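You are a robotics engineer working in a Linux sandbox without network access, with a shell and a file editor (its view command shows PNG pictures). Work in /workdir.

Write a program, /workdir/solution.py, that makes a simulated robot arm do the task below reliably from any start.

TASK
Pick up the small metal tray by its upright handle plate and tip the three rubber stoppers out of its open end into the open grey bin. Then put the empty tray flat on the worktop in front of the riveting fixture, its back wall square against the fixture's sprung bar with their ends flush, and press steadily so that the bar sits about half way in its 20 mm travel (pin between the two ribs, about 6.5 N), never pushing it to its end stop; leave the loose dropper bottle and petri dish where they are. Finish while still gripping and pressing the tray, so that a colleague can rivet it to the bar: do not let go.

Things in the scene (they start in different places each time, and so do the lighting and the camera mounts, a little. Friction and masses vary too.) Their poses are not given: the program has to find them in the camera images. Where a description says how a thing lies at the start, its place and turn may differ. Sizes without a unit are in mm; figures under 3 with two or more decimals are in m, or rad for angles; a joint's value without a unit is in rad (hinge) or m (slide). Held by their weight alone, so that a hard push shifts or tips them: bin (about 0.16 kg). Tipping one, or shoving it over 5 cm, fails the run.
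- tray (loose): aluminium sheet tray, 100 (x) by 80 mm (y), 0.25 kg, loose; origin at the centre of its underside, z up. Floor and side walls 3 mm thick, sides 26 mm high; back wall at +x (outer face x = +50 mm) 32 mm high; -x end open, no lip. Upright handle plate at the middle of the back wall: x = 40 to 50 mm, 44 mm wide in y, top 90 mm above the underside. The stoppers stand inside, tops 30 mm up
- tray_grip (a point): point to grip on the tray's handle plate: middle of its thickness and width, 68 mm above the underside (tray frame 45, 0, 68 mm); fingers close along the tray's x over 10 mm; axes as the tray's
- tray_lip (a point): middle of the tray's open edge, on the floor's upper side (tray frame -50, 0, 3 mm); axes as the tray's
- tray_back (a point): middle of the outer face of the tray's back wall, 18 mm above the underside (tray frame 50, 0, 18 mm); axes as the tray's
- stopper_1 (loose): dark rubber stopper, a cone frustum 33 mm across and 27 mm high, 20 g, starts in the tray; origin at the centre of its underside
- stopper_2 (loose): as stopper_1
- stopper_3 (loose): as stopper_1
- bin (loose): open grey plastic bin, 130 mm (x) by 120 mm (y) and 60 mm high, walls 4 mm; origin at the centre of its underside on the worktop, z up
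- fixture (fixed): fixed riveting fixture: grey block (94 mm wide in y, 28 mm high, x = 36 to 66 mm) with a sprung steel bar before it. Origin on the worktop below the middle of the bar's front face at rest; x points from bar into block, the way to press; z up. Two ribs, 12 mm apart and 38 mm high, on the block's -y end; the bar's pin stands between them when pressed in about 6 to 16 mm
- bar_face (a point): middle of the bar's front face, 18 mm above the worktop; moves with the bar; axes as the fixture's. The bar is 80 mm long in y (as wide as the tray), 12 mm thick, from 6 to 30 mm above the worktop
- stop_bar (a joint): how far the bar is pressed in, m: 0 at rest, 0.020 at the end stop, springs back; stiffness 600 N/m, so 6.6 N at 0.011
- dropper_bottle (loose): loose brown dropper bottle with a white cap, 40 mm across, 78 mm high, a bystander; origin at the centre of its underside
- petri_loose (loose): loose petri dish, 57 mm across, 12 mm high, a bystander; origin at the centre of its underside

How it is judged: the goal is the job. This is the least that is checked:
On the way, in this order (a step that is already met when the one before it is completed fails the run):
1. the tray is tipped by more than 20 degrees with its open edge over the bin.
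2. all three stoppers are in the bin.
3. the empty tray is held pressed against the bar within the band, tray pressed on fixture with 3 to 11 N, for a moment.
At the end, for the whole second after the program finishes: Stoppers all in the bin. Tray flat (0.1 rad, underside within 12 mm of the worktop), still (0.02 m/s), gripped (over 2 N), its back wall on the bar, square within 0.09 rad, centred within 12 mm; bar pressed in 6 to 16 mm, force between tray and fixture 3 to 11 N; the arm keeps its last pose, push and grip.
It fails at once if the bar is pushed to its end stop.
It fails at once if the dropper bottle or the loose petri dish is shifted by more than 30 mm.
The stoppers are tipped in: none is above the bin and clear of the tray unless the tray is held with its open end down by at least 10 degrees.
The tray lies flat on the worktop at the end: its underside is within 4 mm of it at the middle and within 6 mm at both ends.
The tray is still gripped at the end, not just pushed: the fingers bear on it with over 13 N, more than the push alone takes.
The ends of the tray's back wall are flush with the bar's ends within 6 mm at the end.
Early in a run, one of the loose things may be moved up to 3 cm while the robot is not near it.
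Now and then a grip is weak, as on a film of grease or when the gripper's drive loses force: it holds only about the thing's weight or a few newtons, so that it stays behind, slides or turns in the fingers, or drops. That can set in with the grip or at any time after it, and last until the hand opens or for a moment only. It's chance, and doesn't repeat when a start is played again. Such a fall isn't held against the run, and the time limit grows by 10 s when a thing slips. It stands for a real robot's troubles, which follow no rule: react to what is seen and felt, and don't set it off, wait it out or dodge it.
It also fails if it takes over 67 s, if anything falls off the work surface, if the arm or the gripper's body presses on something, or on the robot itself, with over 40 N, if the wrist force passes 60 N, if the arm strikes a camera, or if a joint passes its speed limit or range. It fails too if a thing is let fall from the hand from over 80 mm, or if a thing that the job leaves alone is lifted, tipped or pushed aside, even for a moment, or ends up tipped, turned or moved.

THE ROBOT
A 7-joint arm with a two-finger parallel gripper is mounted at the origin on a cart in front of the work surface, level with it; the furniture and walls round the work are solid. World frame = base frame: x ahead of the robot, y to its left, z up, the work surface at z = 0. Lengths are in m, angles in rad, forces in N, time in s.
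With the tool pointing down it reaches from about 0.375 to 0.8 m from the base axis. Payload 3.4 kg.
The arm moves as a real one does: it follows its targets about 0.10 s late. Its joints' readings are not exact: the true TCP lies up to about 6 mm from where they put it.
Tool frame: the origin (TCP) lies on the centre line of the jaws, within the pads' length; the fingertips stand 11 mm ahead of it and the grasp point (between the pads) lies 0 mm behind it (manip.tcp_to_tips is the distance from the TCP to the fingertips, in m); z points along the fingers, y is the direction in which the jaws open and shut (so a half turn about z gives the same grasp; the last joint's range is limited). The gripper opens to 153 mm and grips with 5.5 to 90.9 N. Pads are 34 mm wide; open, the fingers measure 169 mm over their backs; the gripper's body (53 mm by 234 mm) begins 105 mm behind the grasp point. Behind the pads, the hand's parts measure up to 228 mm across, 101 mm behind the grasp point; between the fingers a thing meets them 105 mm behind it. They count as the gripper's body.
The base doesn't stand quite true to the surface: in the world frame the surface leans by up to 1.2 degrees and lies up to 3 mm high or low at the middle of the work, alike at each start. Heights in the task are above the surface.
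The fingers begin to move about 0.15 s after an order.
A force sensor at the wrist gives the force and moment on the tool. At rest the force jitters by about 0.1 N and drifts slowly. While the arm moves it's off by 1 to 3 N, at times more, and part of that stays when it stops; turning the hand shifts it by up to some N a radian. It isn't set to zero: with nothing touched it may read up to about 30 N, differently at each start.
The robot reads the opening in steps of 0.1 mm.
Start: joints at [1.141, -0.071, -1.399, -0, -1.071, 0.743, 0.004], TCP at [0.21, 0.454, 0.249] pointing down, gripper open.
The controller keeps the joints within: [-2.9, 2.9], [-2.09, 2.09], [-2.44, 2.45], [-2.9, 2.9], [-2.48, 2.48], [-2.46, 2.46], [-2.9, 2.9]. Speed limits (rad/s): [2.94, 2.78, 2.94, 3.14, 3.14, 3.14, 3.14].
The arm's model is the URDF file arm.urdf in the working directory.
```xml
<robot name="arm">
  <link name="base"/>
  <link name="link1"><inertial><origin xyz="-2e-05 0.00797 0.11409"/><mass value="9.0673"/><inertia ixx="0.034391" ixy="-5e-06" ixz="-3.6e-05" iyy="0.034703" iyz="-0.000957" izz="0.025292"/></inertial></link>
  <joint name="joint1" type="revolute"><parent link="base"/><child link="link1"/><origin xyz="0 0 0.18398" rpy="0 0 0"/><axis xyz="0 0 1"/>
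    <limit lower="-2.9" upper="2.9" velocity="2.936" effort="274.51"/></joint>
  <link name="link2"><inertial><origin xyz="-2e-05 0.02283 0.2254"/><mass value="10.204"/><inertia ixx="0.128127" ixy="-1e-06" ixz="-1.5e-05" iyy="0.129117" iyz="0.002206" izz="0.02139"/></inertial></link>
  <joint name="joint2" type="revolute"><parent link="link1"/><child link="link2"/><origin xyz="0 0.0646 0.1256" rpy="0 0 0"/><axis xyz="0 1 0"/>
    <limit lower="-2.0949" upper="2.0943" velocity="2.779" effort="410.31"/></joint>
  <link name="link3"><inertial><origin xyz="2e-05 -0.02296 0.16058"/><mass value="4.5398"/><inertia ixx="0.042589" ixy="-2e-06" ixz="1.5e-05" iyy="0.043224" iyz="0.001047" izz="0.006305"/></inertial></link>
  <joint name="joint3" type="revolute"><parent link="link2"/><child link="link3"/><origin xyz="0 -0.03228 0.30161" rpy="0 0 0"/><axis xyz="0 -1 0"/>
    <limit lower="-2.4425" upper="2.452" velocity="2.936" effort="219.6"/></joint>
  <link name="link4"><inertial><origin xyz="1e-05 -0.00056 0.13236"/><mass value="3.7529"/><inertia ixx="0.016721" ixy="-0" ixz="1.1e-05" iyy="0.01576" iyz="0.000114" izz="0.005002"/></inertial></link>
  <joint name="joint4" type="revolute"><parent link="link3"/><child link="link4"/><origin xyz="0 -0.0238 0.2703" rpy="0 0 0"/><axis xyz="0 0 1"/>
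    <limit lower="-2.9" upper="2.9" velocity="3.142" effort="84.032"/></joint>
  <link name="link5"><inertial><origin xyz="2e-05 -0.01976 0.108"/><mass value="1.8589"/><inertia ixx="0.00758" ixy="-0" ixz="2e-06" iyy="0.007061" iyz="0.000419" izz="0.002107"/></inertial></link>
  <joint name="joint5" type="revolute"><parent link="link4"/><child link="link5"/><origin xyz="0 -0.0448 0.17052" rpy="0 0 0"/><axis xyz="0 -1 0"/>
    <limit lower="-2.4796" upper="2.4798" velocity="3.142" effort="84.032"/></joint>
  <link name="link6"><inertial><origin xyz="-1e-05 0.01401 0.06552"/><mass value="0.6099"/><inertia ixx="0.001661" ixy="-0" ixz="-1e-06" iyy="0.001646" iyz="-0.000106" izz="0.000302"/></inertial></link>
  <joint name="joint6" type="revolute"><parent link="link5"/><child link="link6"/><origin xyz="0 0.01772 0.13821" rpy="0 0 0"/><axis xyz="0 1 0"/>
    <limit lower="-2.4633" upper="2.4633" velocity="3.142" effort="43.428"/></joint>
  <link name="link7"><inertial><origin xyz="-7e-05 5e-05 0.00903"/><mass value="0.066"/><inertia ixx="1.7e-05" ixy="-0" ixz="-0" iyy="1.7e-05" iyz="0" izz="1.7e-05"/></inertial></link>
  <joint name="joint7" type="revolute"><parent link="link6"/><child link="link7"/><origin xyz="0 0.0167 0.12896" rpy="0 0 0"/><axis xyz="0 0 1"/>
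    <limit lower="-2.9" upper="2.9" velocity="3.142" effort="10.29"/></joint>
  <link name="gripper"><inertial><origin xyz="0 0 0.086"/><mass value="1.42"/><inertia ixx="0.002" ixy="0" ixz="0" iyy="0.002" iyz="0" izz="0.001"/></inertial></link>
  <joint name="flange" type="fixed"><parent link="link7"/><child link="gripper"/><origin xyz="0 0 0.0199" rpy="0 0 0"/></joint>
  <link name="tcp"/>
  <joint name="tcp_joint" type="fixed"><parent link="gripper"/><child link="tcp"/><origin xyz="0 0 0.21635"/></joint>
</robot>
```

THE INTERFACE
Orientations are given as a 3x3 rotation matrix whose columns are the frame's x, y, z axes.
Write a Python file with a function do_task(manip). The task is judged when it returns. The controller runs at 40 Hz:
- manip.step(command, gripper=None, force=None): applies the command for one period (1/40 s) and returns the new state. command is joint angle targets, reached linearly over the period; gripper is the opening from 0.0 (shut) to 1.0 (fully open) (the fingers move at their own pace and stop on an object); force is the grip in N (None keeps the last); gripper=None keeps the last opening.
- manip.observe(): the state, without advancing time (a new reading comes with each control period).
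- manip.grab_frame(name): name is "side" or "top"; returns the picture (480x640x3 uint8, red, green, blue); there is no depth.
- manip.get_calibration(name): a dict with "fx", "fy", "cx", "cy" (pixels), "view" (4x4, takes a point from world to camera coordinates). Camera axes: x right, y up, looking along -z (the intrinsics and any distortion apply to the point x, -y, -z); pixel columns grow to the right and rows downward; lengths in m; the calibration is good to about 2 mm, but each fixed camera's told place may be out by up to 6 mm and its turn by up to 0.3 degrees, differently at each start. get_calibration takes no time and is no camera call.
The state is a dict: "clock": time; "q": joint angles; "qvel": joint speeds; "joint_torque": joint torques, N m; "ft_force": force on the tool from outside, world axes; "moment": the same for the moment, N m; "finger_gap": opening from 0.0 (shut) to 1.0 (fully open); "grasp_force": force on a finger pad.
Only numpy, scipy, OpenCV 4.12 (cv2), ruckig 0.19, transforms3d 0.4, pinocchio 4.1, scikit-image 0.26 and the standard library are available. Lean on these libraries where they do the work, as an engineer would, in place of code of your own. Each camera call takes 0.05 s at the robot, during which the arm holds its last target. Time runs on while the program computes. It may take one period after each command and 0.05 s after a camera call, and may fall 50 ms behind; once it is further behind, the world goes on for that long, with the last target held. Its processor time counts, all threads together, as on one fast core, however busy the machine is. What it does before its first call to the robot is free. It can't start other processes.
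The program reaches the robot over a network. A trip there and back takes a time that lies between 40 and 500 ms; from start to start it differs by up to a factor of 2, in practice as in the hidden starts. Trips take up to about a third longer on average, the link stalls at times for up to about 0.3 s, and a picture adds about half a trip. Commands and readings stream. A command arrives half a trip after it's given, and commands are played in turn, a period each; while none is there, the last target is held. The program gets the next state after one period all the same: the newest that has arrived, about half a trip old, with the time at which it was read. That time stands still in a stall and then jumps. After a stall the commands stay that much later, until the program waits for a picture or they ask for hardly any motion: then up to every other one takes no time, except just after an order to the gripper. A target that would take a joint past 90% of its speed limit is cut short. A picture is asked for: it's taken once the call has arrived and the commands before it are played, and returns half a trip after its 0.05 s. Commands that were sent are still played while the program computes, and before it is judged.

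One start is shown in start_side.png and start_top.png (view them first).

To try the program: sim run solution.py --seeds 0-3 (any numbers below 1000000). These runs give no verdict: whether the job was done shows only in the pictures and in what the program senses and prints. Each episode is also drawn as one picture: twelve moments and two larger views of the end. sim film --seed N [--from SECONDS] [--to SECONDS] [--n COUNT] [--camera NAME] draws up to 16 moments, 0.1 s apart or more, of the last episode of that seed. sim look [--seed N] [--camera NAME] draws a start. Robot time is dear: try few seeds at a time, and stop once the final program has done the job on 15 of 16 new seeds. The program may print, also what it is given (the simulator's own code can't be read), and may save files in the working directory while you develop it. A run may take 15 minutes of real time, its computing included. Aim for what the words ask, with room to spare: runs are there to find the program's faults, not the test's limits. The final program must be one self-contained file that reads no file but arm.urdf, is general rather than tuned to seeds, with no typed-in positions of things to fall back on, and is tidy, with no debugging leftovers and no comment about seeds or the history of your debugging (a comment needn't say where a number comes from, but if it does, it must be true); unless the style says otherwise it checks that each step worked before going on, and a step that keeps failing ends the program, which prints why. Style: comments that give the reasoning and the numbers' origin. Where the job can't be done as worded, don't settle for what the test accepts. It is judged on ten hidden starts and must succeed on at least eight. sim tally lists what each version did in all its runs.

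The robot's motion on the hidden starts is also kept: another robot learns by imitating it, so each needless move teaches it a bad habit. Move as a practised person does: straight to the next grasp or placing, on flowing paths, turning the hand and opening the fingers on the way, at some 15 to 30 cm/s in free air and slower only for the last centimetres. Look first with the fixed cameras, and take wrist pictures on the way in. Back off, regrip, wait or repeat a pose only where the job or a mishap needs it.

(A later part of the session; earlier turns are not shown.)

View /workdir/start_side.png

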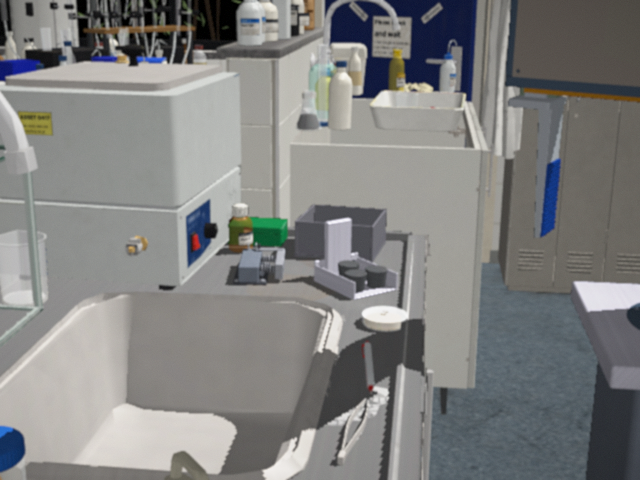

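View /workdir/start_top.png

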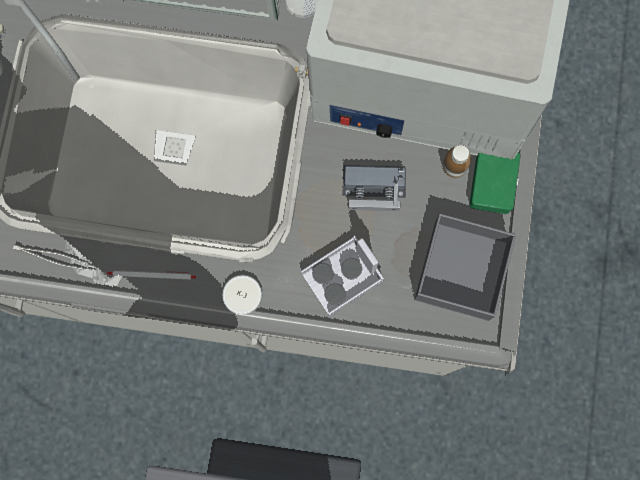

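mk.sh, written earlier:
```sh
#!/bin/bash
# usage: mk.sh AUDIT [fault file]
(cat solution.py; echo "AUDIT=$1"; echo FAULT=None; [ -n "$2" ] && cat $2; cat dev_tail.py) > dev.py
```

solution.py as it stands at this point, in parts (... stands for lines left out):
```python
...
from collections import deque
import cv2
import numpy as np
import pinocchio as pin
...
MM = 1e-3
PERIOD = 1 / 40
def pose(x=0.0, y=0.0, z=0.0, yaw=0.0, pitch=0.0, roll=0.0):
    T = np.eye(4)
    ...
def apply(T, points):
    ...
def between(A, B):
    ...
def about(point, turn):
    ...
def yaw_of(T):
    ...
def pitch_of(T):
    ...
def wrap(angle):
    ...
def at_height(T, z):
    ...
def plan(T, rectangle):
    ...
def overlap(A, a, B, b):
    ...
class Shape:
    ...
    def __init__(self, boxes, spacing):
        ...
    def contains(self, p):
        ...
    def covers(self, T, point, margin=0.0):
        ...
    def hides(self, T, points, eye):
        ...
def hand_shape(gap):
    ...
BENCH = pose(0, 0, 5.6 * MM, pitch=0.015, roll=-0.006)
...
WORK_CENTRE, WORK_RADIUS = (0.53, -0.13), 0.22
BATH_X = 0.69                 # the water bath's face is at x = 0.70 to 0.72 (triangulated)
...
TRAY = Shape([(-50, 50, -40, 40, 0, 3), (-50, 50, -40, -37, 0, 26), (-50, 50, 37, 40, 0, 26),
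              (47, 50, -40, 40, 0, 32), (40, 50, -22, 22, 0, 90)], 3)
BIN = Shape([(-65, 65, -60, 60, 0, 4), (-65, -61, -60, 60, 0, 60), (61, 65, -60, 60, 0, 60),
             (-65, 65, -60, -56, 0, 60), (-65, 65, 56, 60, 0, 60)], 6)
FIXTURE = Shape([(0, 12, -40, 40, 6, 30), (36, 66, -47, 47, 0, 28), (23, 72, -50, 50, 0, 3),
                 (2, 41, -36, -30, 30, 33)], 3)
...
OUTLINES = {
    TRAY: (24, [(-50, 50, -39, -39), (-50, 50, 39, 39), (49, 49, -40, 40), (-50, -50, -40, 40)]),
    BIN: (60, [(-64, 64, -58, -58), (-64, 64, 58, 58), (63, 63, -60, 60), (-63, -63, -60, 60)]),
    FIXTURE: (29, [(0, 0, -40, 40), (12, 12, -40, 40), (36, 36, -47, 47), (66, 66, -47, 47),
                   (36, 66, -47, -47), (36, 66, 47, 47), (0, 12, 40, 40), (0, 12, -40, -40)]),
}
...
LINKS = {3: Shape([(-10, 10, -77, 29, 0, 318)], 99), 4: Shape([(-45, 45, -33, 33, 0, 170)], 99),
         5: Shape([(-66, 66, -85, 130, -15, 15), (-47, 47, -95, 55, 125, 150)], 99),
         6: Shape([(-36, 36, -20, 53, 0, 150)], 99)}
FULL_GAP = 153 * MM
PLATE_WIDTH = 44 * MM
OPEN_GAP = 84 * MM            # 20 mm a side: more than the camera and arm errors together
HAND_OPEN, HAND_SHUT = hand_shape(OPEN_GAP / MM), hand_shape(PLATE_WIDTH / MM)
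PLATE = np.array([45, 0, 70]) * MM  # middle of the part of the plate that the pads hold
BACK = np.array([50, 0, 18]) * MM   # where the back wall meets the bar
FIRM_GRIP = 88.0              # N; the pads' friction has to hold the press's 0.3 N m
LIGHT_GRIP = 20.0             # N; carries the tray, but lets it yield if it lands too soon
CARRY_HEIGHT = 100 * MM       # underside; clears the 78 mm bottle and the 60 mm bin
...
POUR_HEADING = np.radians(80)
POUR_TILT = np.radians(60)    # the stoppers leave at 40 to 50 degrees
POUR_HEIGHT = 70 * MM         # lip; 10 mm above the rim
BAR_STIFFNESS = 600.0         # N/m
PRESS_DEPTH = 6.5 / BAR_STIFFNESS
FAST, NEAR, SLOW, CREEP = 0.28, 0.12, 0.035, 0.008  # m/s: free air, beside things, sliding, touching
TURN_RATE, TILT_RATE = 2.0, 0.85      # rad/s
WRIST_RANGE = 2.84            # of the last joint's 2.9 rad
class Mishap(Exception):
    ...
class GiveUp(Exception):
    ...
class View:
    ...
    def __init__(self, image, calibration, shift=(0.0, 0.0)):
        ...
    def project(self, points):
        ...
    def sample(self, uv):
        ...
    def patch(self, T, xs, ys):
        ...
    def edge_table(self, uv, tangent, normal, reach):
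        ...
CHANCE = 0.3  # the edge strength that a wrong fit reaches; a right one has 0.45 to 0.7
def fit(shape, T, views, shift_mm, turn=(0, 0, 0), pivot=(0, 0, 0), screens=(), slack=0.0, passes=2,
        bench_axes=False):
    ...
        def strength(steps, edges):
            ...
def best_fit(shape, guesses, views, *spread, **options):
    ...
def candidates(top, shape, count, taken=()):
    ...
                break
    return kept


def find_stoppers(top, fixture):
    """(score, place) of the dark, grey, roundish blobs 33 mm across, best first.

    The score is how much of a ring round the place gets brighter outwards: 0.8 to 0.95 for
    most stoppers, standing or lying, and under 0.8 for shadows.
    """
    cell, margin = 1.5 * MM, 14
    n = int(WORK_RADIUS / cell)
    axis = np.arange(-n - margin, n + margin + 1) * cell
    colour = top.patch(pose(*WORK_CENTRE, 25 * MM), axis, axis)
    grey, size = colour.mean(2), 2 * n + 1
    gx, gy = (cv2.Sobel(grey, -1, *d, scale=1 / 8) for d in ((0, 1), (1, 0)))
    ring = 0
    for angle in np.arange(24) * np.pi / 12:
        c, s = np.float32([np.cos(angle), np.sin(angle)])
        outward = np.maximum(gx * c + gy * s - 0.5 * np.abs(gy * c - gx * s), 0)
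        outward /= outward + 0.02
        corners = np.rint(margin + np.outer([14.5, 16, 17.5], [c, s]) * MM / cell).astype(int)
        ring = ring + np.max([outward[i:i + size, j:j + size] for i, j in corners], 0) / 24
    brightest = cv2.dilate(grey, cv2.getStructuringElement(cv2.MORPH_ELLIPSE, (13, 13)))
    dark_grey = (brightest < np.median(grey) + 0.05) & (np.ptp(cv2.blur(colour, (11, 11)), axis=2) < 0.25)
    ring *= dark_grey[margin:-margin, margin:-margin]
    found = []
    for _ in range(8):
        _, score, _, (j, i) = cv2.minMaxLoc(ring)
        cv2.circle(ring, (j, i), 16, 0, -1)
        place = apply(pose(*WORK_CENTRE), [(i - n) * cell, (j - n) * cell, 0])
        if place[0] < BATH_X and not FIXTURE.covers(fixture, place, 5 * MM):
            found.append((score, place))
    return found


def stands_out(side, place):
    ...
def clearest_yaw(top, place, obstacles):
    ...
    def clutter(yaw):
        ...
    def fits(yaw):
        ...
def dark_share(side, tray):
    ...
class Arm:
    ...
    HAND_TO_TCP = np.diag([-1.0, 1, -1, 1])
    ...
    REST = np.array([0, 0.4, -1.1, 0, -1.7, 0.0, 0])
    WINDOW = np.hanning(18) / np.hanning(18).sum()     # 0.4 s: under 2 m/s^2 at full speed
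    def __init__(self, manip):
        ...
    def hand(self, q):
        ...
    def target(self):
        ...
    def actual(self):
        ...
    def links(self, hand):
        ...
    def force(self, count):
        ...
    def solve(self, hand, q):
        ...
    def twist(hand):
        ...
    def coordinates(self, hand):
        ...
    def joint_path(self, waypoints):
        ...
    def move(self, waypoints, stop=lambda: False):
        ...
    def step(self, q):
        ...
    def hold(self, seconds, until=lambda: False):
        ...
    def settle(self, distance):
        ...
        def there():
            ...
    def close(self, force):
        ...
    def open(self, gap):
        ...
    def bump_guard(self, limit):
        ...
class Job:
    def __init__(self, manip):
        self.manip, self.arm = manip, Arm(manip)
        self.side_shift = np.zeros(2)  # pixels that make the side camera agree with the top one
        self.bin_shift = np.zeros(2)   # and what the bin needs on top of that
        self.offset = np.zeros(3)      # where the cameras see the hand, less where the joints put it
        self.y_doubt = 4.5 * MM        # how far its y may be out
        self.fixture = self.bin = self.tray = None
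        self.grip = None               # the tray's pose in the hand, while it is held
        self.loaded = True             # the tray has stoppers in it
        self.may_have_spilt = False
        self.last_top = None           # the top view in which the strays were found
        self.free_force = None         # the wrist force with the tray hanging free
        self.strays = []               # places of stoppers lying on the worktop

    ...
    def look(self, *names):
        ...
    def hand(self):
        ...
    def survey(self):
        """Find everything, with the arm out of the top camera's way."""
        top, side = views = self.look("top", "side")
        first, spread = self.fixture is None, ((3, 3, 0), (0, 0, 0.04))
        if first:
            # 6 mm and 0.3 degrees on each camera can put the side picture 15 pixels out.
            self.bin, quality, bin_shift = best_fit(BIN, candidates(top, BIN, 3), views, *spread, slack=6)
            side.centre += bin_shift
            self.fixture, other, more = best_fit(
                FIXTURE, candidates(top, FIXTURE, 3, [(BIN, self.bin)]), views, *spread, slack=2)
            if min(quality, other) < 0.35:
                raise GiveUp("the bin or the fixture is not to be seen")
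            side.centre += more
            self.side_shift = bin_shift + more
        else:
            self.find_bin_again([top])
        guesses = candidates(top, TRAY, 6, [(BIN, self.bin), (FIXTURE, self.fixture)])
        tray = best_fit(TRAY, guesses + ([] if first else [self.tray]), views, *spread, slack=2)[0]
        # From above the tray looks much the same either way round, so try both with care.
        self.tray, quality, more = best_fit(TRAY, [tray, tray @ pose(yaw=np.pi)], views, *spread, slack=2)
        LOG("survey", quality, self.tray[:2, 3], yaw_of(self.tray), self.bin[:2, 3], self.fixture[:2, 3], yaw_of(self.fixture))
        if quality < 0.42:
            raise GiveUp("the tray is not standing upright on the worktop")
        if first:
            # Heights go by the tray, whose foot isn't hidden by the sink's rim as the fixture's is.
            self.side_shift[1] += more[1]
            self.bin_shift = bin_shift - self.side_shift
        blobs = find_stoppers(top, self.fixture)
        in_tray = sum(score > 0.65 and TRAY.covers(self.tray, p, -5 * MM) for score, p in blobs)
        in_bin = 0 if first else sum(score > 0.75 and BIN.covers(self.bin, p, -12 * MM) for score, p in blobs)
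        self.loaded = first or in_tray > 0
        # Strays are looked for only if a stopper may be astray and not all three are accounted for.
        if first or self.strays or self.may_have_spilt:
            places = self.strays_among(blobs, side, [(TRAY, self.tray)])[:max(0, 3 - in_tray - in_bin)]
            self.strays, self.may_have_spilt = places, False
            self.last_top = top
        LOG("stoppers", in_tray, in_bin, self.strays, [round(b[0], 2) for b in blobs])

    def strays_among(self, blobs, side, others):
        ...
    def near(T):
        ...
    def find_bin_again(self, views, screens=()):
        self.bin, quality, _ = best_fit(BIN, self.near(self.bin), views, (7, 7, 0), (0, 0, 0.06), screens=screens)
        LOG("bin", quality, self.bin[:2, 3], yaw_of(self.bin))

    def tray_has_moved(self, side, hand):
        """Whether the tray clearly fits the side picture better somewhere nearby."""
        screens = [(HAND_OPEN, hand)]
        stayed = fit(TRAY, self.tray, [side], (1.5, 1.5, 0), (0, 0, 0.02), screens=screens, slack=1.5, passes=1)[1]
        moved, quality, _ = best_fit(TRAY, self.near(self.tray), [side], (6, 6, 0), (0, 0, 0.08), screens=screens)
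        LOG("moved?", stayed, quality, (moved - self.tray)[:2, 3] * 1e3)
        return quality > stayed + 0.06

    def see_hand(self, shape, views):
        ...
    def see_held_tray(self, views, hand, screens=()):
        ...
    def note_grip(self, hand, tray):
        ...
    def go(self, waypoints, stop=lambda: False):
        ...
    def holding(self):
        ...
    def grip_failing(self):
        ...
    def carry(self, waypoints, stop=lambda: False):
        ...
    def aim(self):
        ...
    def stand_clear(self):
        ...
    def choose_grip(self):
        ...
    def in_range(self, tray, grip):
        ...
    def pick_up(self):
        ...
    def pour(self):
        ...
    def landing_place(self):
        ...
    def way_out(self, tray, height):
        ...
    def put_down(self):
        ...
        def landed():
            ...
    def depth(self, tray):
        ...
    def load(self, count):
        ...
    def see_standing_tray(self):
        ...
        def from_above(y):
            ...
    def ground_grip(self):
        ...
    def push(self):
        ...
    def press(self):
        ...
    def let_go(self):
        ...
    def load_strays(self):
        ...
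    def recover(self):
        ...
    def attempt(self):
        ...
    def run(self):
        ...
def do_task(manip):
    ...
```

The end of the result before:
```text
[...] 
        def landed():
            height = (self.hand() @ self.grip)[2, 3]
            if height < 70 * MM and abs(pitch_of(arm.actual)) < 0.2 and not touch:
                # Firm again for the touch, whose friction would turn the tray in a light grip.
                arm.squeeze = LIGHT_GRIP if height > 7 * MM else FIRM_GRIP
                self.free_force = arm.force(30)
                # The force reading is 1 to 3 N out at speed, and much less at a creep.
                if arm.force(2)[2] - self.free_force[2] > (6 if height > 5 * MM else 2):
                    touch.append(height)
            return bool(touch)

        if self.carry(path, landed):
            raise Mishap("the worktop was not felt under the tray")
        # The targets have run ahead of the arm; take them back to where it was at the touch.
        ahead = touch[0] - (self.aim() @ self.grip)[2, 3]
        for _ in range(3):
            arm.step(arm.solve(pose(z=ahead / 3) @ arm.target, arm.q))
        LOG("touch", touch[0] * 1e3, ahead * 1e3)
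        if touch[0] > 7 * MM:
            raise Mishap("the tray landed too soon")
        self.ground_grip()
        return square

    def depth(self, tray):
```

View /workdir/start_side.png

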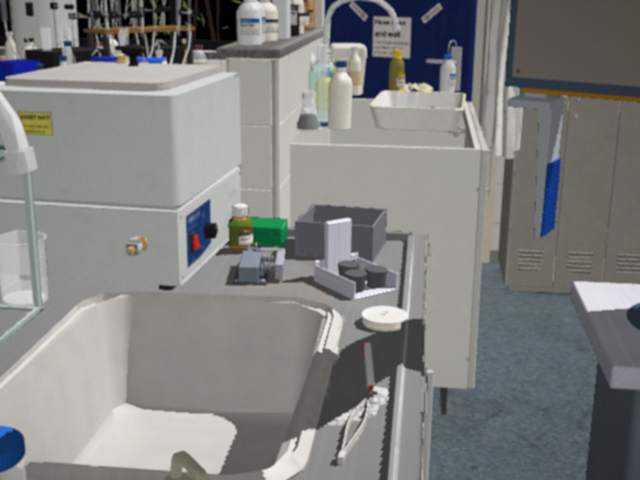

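```bash
cd /workdir && cp solution.py sol_with_logs.py && cat ed.py && python - <<'E'
import re
s=open('solution.py').read()
s=''.join(l for l in s.splitlines(True) if not l.strip().startswith('LOG('))
def rep(a,b):
    global s
    assert s.count(a)==1,(a,s.count(a))
    s=s.replace(a,b)
rep('''        self.bin, quality, _ = best_fit(BIN, self.near(self.bin), views, (7, 7, 0), (0, 0, 0.06), screens=screens)
''','''        self.bin = best_fit(BIN, self.near(self.bin), views, (7, 7, 0), (0, 0, 0.06), screens=screens)[0]
''')
rep('''        moved, quality, _ = best_fit(TRAY, self.near(self.tray), [side], (6, 6, 0), (0, 0, 0.08), screens=screens)
        return quality > stayed + 0.06''','''        moved = best_fit(TRAY, self.near(self.tray), [side], (6, 6, 0), (0, 0, 0.08), screens=screens)[1]
        return moved > stayed + 0.06''')
rep('''            places = self.strays_among(blobs, side, [(TRAY, self.tray)])[:max(0, 3 - in_tray - in_bin)]
            self.strays, self.may_have_spilt = places, False
            self.last_top = top
''','''            missing = max(0, 3 - in_tray - in_bin)
            self.strays = self.strays_among(blobs, side, [(TRAY, self.tray)])[:missing]
            if self.may_have_spilt and len(self.strays) < missing:
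                print(f"{missing - len(self.strays)} stopper(s) not in sight: in shadow, or lost.")
            self.may_have_spilt, self.last_top = False, top
''')
rep('''        self.may_have_spilt = False
        self.last_top''','''        self.may_have_spilt = False    # something went wrong with stoppers in the tray
        self.last_top''')
open('solution.py','w').write(s)
E
grep -n "LOG" solution.py; awk 'length>120{print FILENAME": "FNR": "length}' solution.py; python -m pyflakes solution.py 2>&1 | head; wc -l solution.py; grep -n "strays" solution.py
```

```text
class Ed:
    def __init__(s,f='solution.py'):s.f=f;s.s=open(f).read()
    def rep(s,a,b):
        assert s.s.count(a)==1,(s.s.count(a),a); s.s=s.s.replace(a,b)
    def span(s,a,b,new):
        i=s.s.index(a);j=s.s.index(b,i);s.s=s.s[:i]+new+s.s[j:]
    def save(s):open(s.f,'w').write(s.s)
1019 solution.py
561:        self.last_top = None           # the top view in which the strays were found
563:        self.strays = []               # places of stoppers lying on the worktop
607:        if first or self.strays or self.may_have_spilt:
609:            self.strays = self.strays_among(blobs, side, [(TRAY, self.tray)])[:missing]
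610:            if self.may_have_spilt and len(self.strays) < missing:
611:                print(f"{missing - len(self.strays)} stopper(s) not in sight: in shadow, or lost.")
614:    def strays_among(self, blobs, side, others):
771:        self.strays = self.strays or self.strays_among(blobs, views[0], [(TRAY, tray)])
777:        obstacles += [((-72, 55, -45, 45), pose(*p), np.array([-17, 17, -17, 17]) * MM) for p in self.strays]
932:    def load_strays(self):
935:        for stray, slot in zip(self.strays, (14 * MM, -24 * MM)):
952:        self.strays, self.loaded = self.strays[2:], True
985:            if self.strays and not self.loaded:
986:                self.load_strays()
991:        if square and not self.strays:
995:        if self.strays:
```

```bash
cd /workdir && python - <<'E'
from ed import Ed
e=Ed()
e.rep('''    The score is how much of a ring round the place gets brighter outwards: 0.8 to 0.95 for
    most stoppers, standing or lying, and under 0.8 for shadows.
''','''    The score is how much of a ring round the place gets brighter outwards. Most stoppers,
    standing or lying, reach 0.8 or more; a rounded shadow can come close to that.
''')
e.save()
E
sed -i 's/cat solution.py/cat sol_with_logs.py/' mk.sh
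python - <<'E'
import ast,re
s=open('/workdir/solution.py').read();t=ast.parse(s)
from collections import Counter
c=Counter(re.findall(r'[A-Za-z_]\w*',s))
for n in ast.walk(t):
    if isinstance(n,(ast.FunctionDef,ast.ClassDef)) and c[n.name]<2: print('unused def',n.name)
    if isinstance(n,ast.FunctionDef):
        st={x.id for x in ast.walk(n) if isinstance(x,ast.Name) and isinstance(x.ctx,ast.Store)}
        ld={x.id for x in ast.walk(n) if isinstance(x,ast.Name) and isinstance(x.ctx,ast.Load)}
        u=(st|{a.arg for a in n.args.args})-ld-{'_','self'}
        if u: print(n.name,u)
    if isinstance(n,ast.Name) and n.id.isupper() and c[n.id]<2: print('unused',n.id)
E
time sim run solution.py --seeds 200-203
```

```text
unused def do_task
seed 200: ran (16.97 s, 0.97 s of it while the program computed)
  peaks (forces smoothed over 0.04 s; joint_speed as a share of its limit): {'wrist_N': 15.52, 'joint_speed': 0.66}
  printed:
    Holding the tray on the bar: 9.6 mm in, 6.4 N, 0.1 mm from flush.
seed 201: ran (16.6 s, 1.01 s of it while the program computed)
  peaks (forces smoothed over 0.04 s; joint_speed as a share of its limit): {'wrist_N': 15.73, 'joint_speed': 0.71}
  printed:
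    Holding the tray on the bar: 9.3 mm in, 6.6 N, -0.2 mm from flush.
seed 202: ran (17.41 s, 0.97 s of it while the program computed)
  peaks (forces smoothed over 0.04 s; joint_speed as a share of its limit): {'wrist_N': 15.25, 'joint_speed': 0.69}
  printed:
    Holding the tray on the bar: 8.9 mm in, 6.9 N, -0.1 mm from flush.
seed 203: ran (16.51 s, 1.02 s of it while the program computed)
  peaks (forces smoothed over 0.04 s; joint_speed as a share of its limit): {'wrist_N': 16.6, 'joint_speed': 0.72}
  printed:
    Holding the tray on the bar: 10.4 mm in, 6.2 N, -1.3 mm from flush.
seed 200 drawn, picture: /workdir/pics/film_48_200.png
seed 201 drawn, picture: /workdir/pics/film_48_201.png
seed 202 drawn, picture: /workdir/pics/film_48_202.png
seed 203 drawn, picture: /workdir/pics/film_48_203.png
4 run

real	0m37.479s
user	0m0.025s
sys	0m0.011s
```

View /workdir/pics/film_48_200.png

View /workdir/pics/film_48_201.png

View /workdir/pics/film_48_202.png

View /workdir/pics/film_48_203.png

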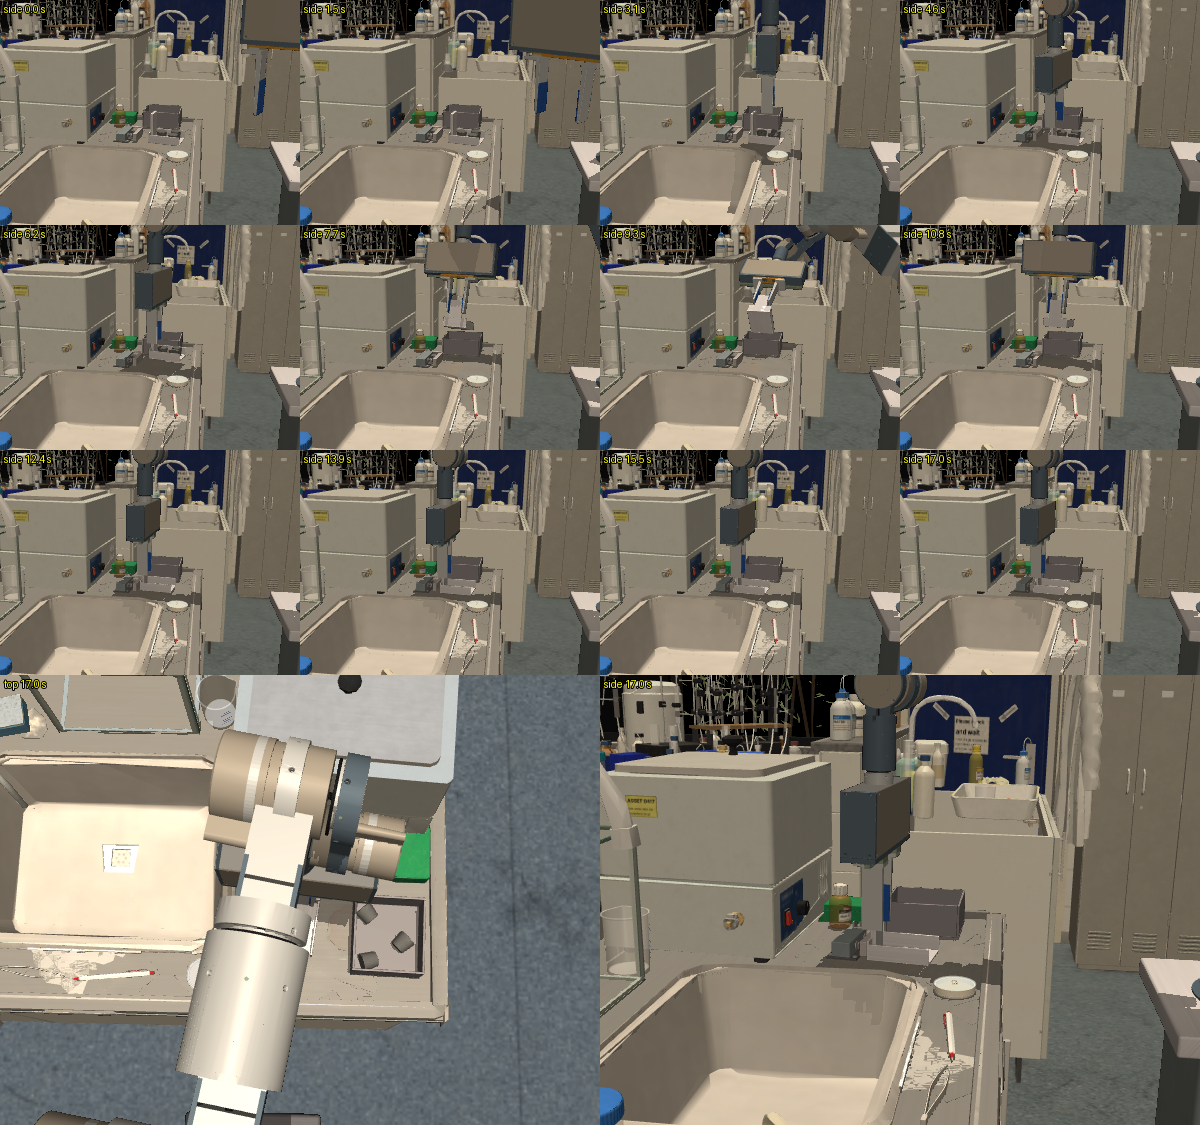

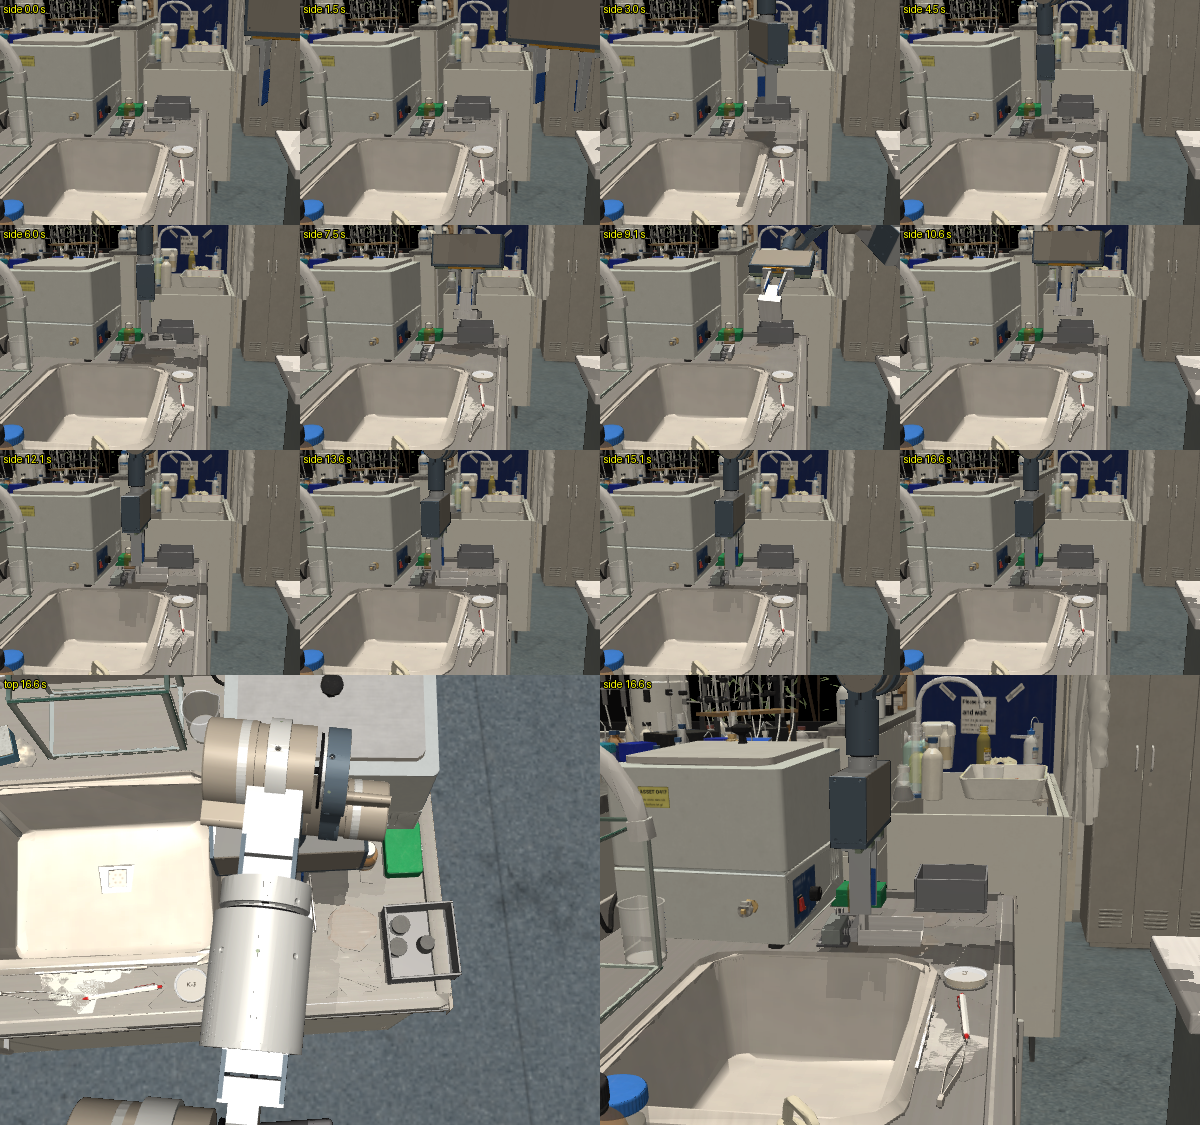

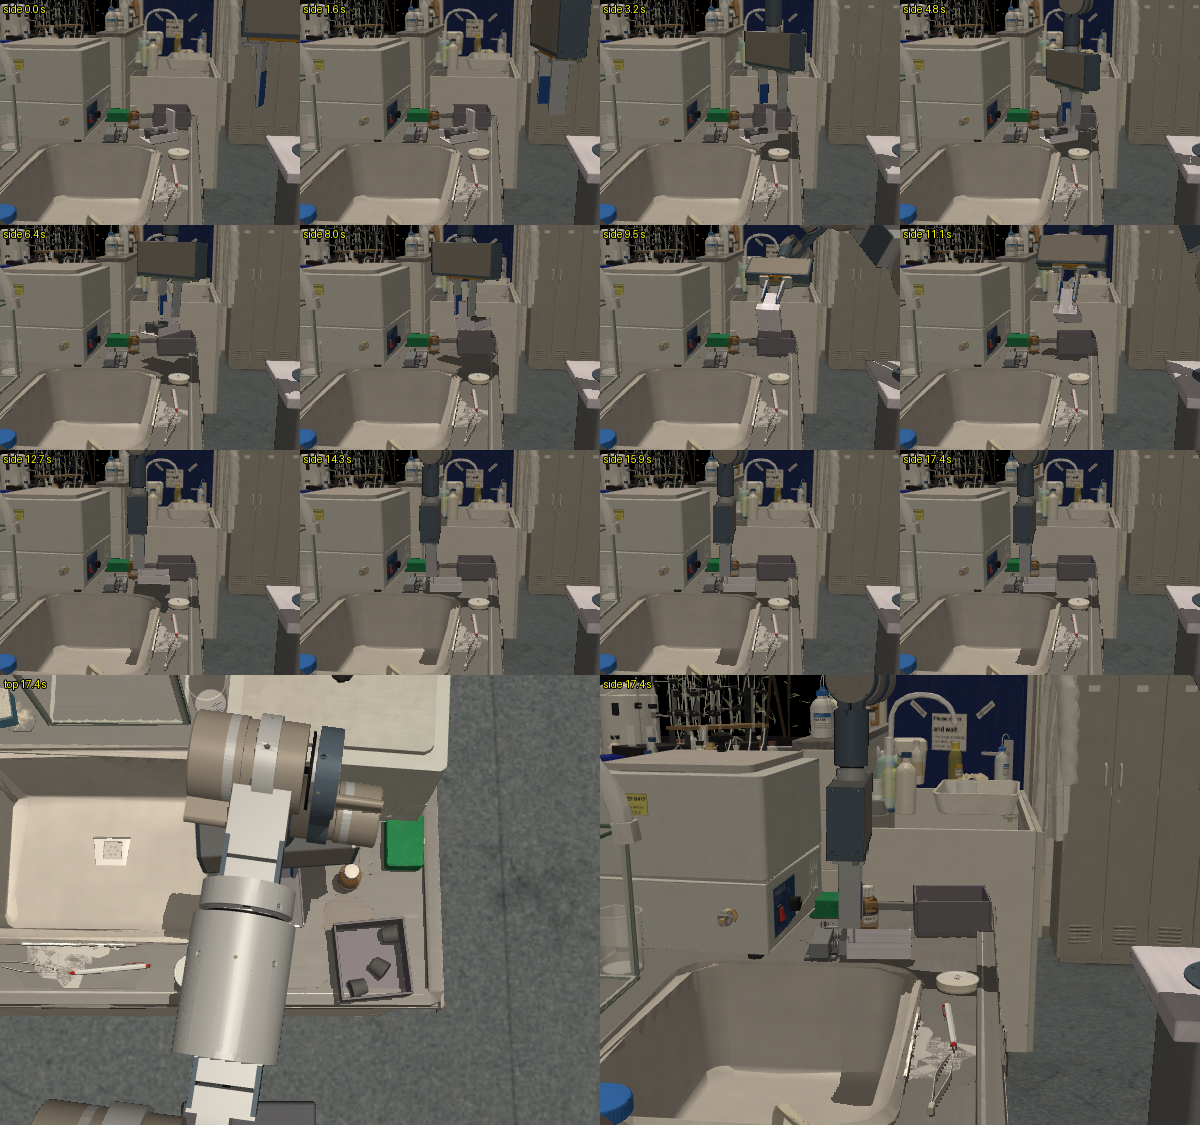

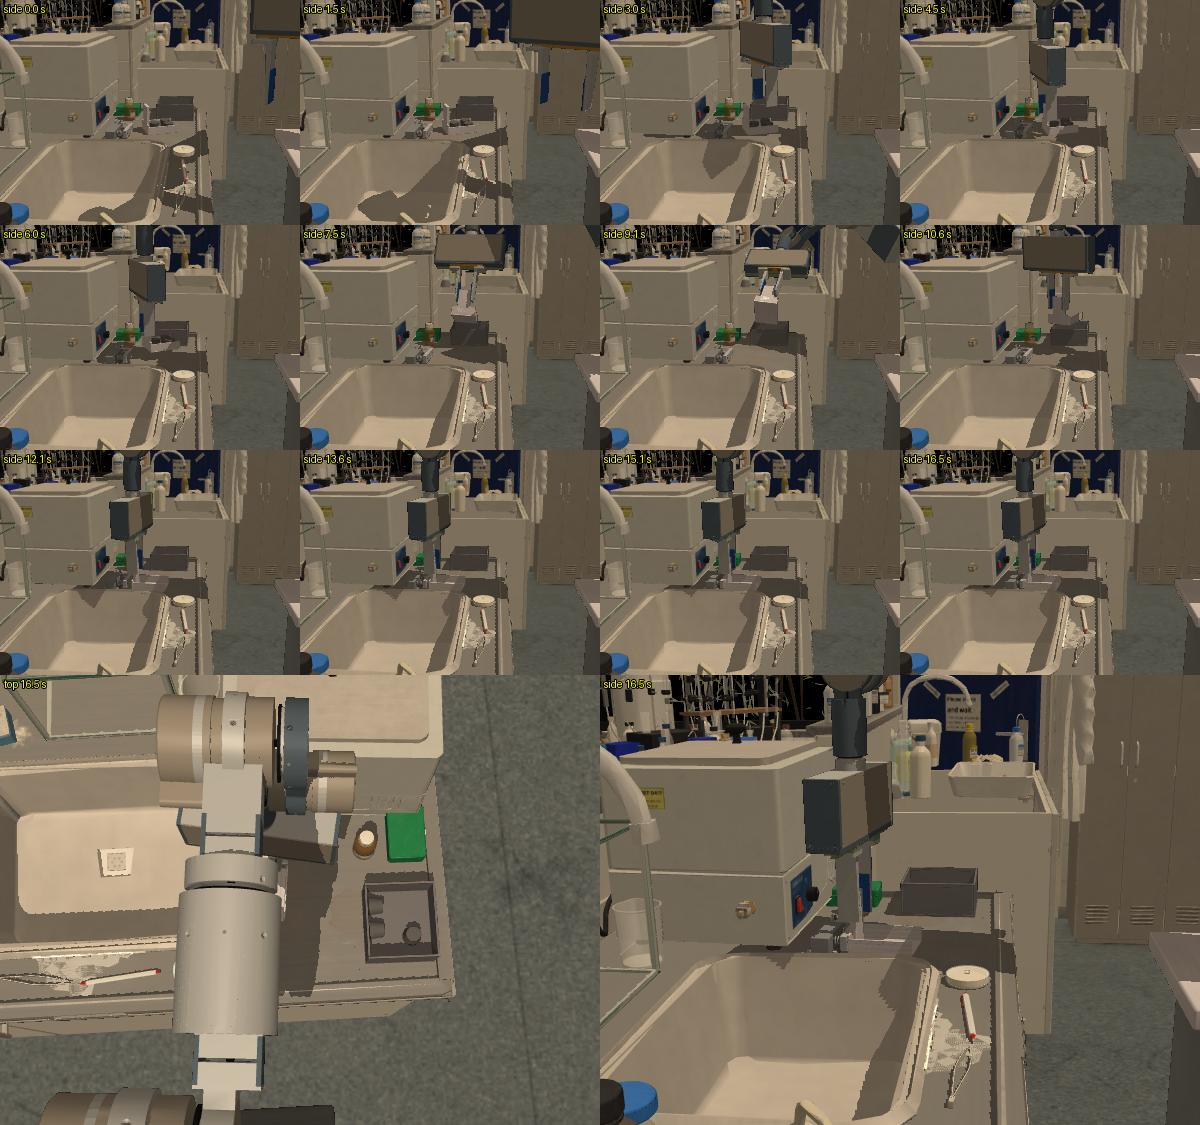

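```bash
cd /workdir && sim run solution.py --seeds 204-209
```

```text
seed 204: ran (15.84 s, 1.02 s of it while the program computed)
  peaks (forces smoothed over 0.04 s; joint_speed as a share of its limit): {'wrist_N': 16.07, 'joint_speed': 0.69}
  printed:
    Holding the tray on the bar: 9.5 mm in, 6.3 N, -1.1 mm from flush.
seed 205: ran (15.86 s, 1.02 s of it while the program computed)
  peaks (forces smoothed over 0.04 s; joint_speed as a share of its limit): {'wrist_N': 16.09, 'joint_speed': 0.66}
  printed:
    Holding the tray on the bar: 9.6 mm in, 6.3 N, -0.4 mm from flush.
seed 206: ran (16.34 s, 1.04 s of it while the program computed)
  peaks (forces smoothed over 0.04 s; joint_speed as a share of its limit): {'wrist_N': 15.98, 'joint_speed': 0.68}
  printed:
    Holding the tray on the bar: 10.0 mm in, 6.5 N, -0.3 mm from flush.
seed 207: ran (38.38 s, 2.02 s of it while the program computed)
  peaks (forces smoothed over 0.04 s; joint_speed as a share of its limit): {'wrist_N': 21.01, 'joint_speed': 0.66}
  printed:
    Trying again: the grip is failing.
    Trying again: the grip is failing.
    Holding the tray on the bar: 9.3 mm in, 7.2 N, -0.9 mm from flush.
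seed 208: ran (16.36 s, 0.95 s of it while the program computed)
  peaks (forces smoothed over 0.04 s; joint_speed as a share of its limit): {'wrist_N': 14.87, 'joint_speed': 0.73}
  printed:
    Holding the tray on the bar: 9.8 mm in, 6.0 N, -0.4 mm from flush.
seed 209: ran (46.85 s, 2.58 s of it while the program computed)
  peaks (forces smoothed over 0.04 s; joint_speed as a share of its limit): {'wrist_N': 13.07, 'joint_speed': 0.29}
  printed:
    Trying again: the tray has slipped in the fingers.
    Trying again: the tray has slipped in the fingers.
    Trying again: the tray has slipped in the fingers.
    Trying again: the tray has slipped in the fingers.
    Trying again: the grip is failing.
    Trying again: the tray has slipped in the fingers.
    Stopping: six tries were not enough.
seed 204 drawn, picture: /workdir/pics/film_54_204.png
seed 205 drawn, picture: /workdir/pics/film_54_205.png
seed 206 drawn, picture: /workdir/pics/film_54_206.png
seed 207 drawn, picture: /workdir/pics/film_54_207.png
seed 208 drawn, picture: /workdir/pics/film_54_208.png
seed 209 drawn, picture: /workdir/pics/film_54_209.png
6 run
```

View /workdir/pics/film_54_209.png

View /workdir/pics/film_54_207.png

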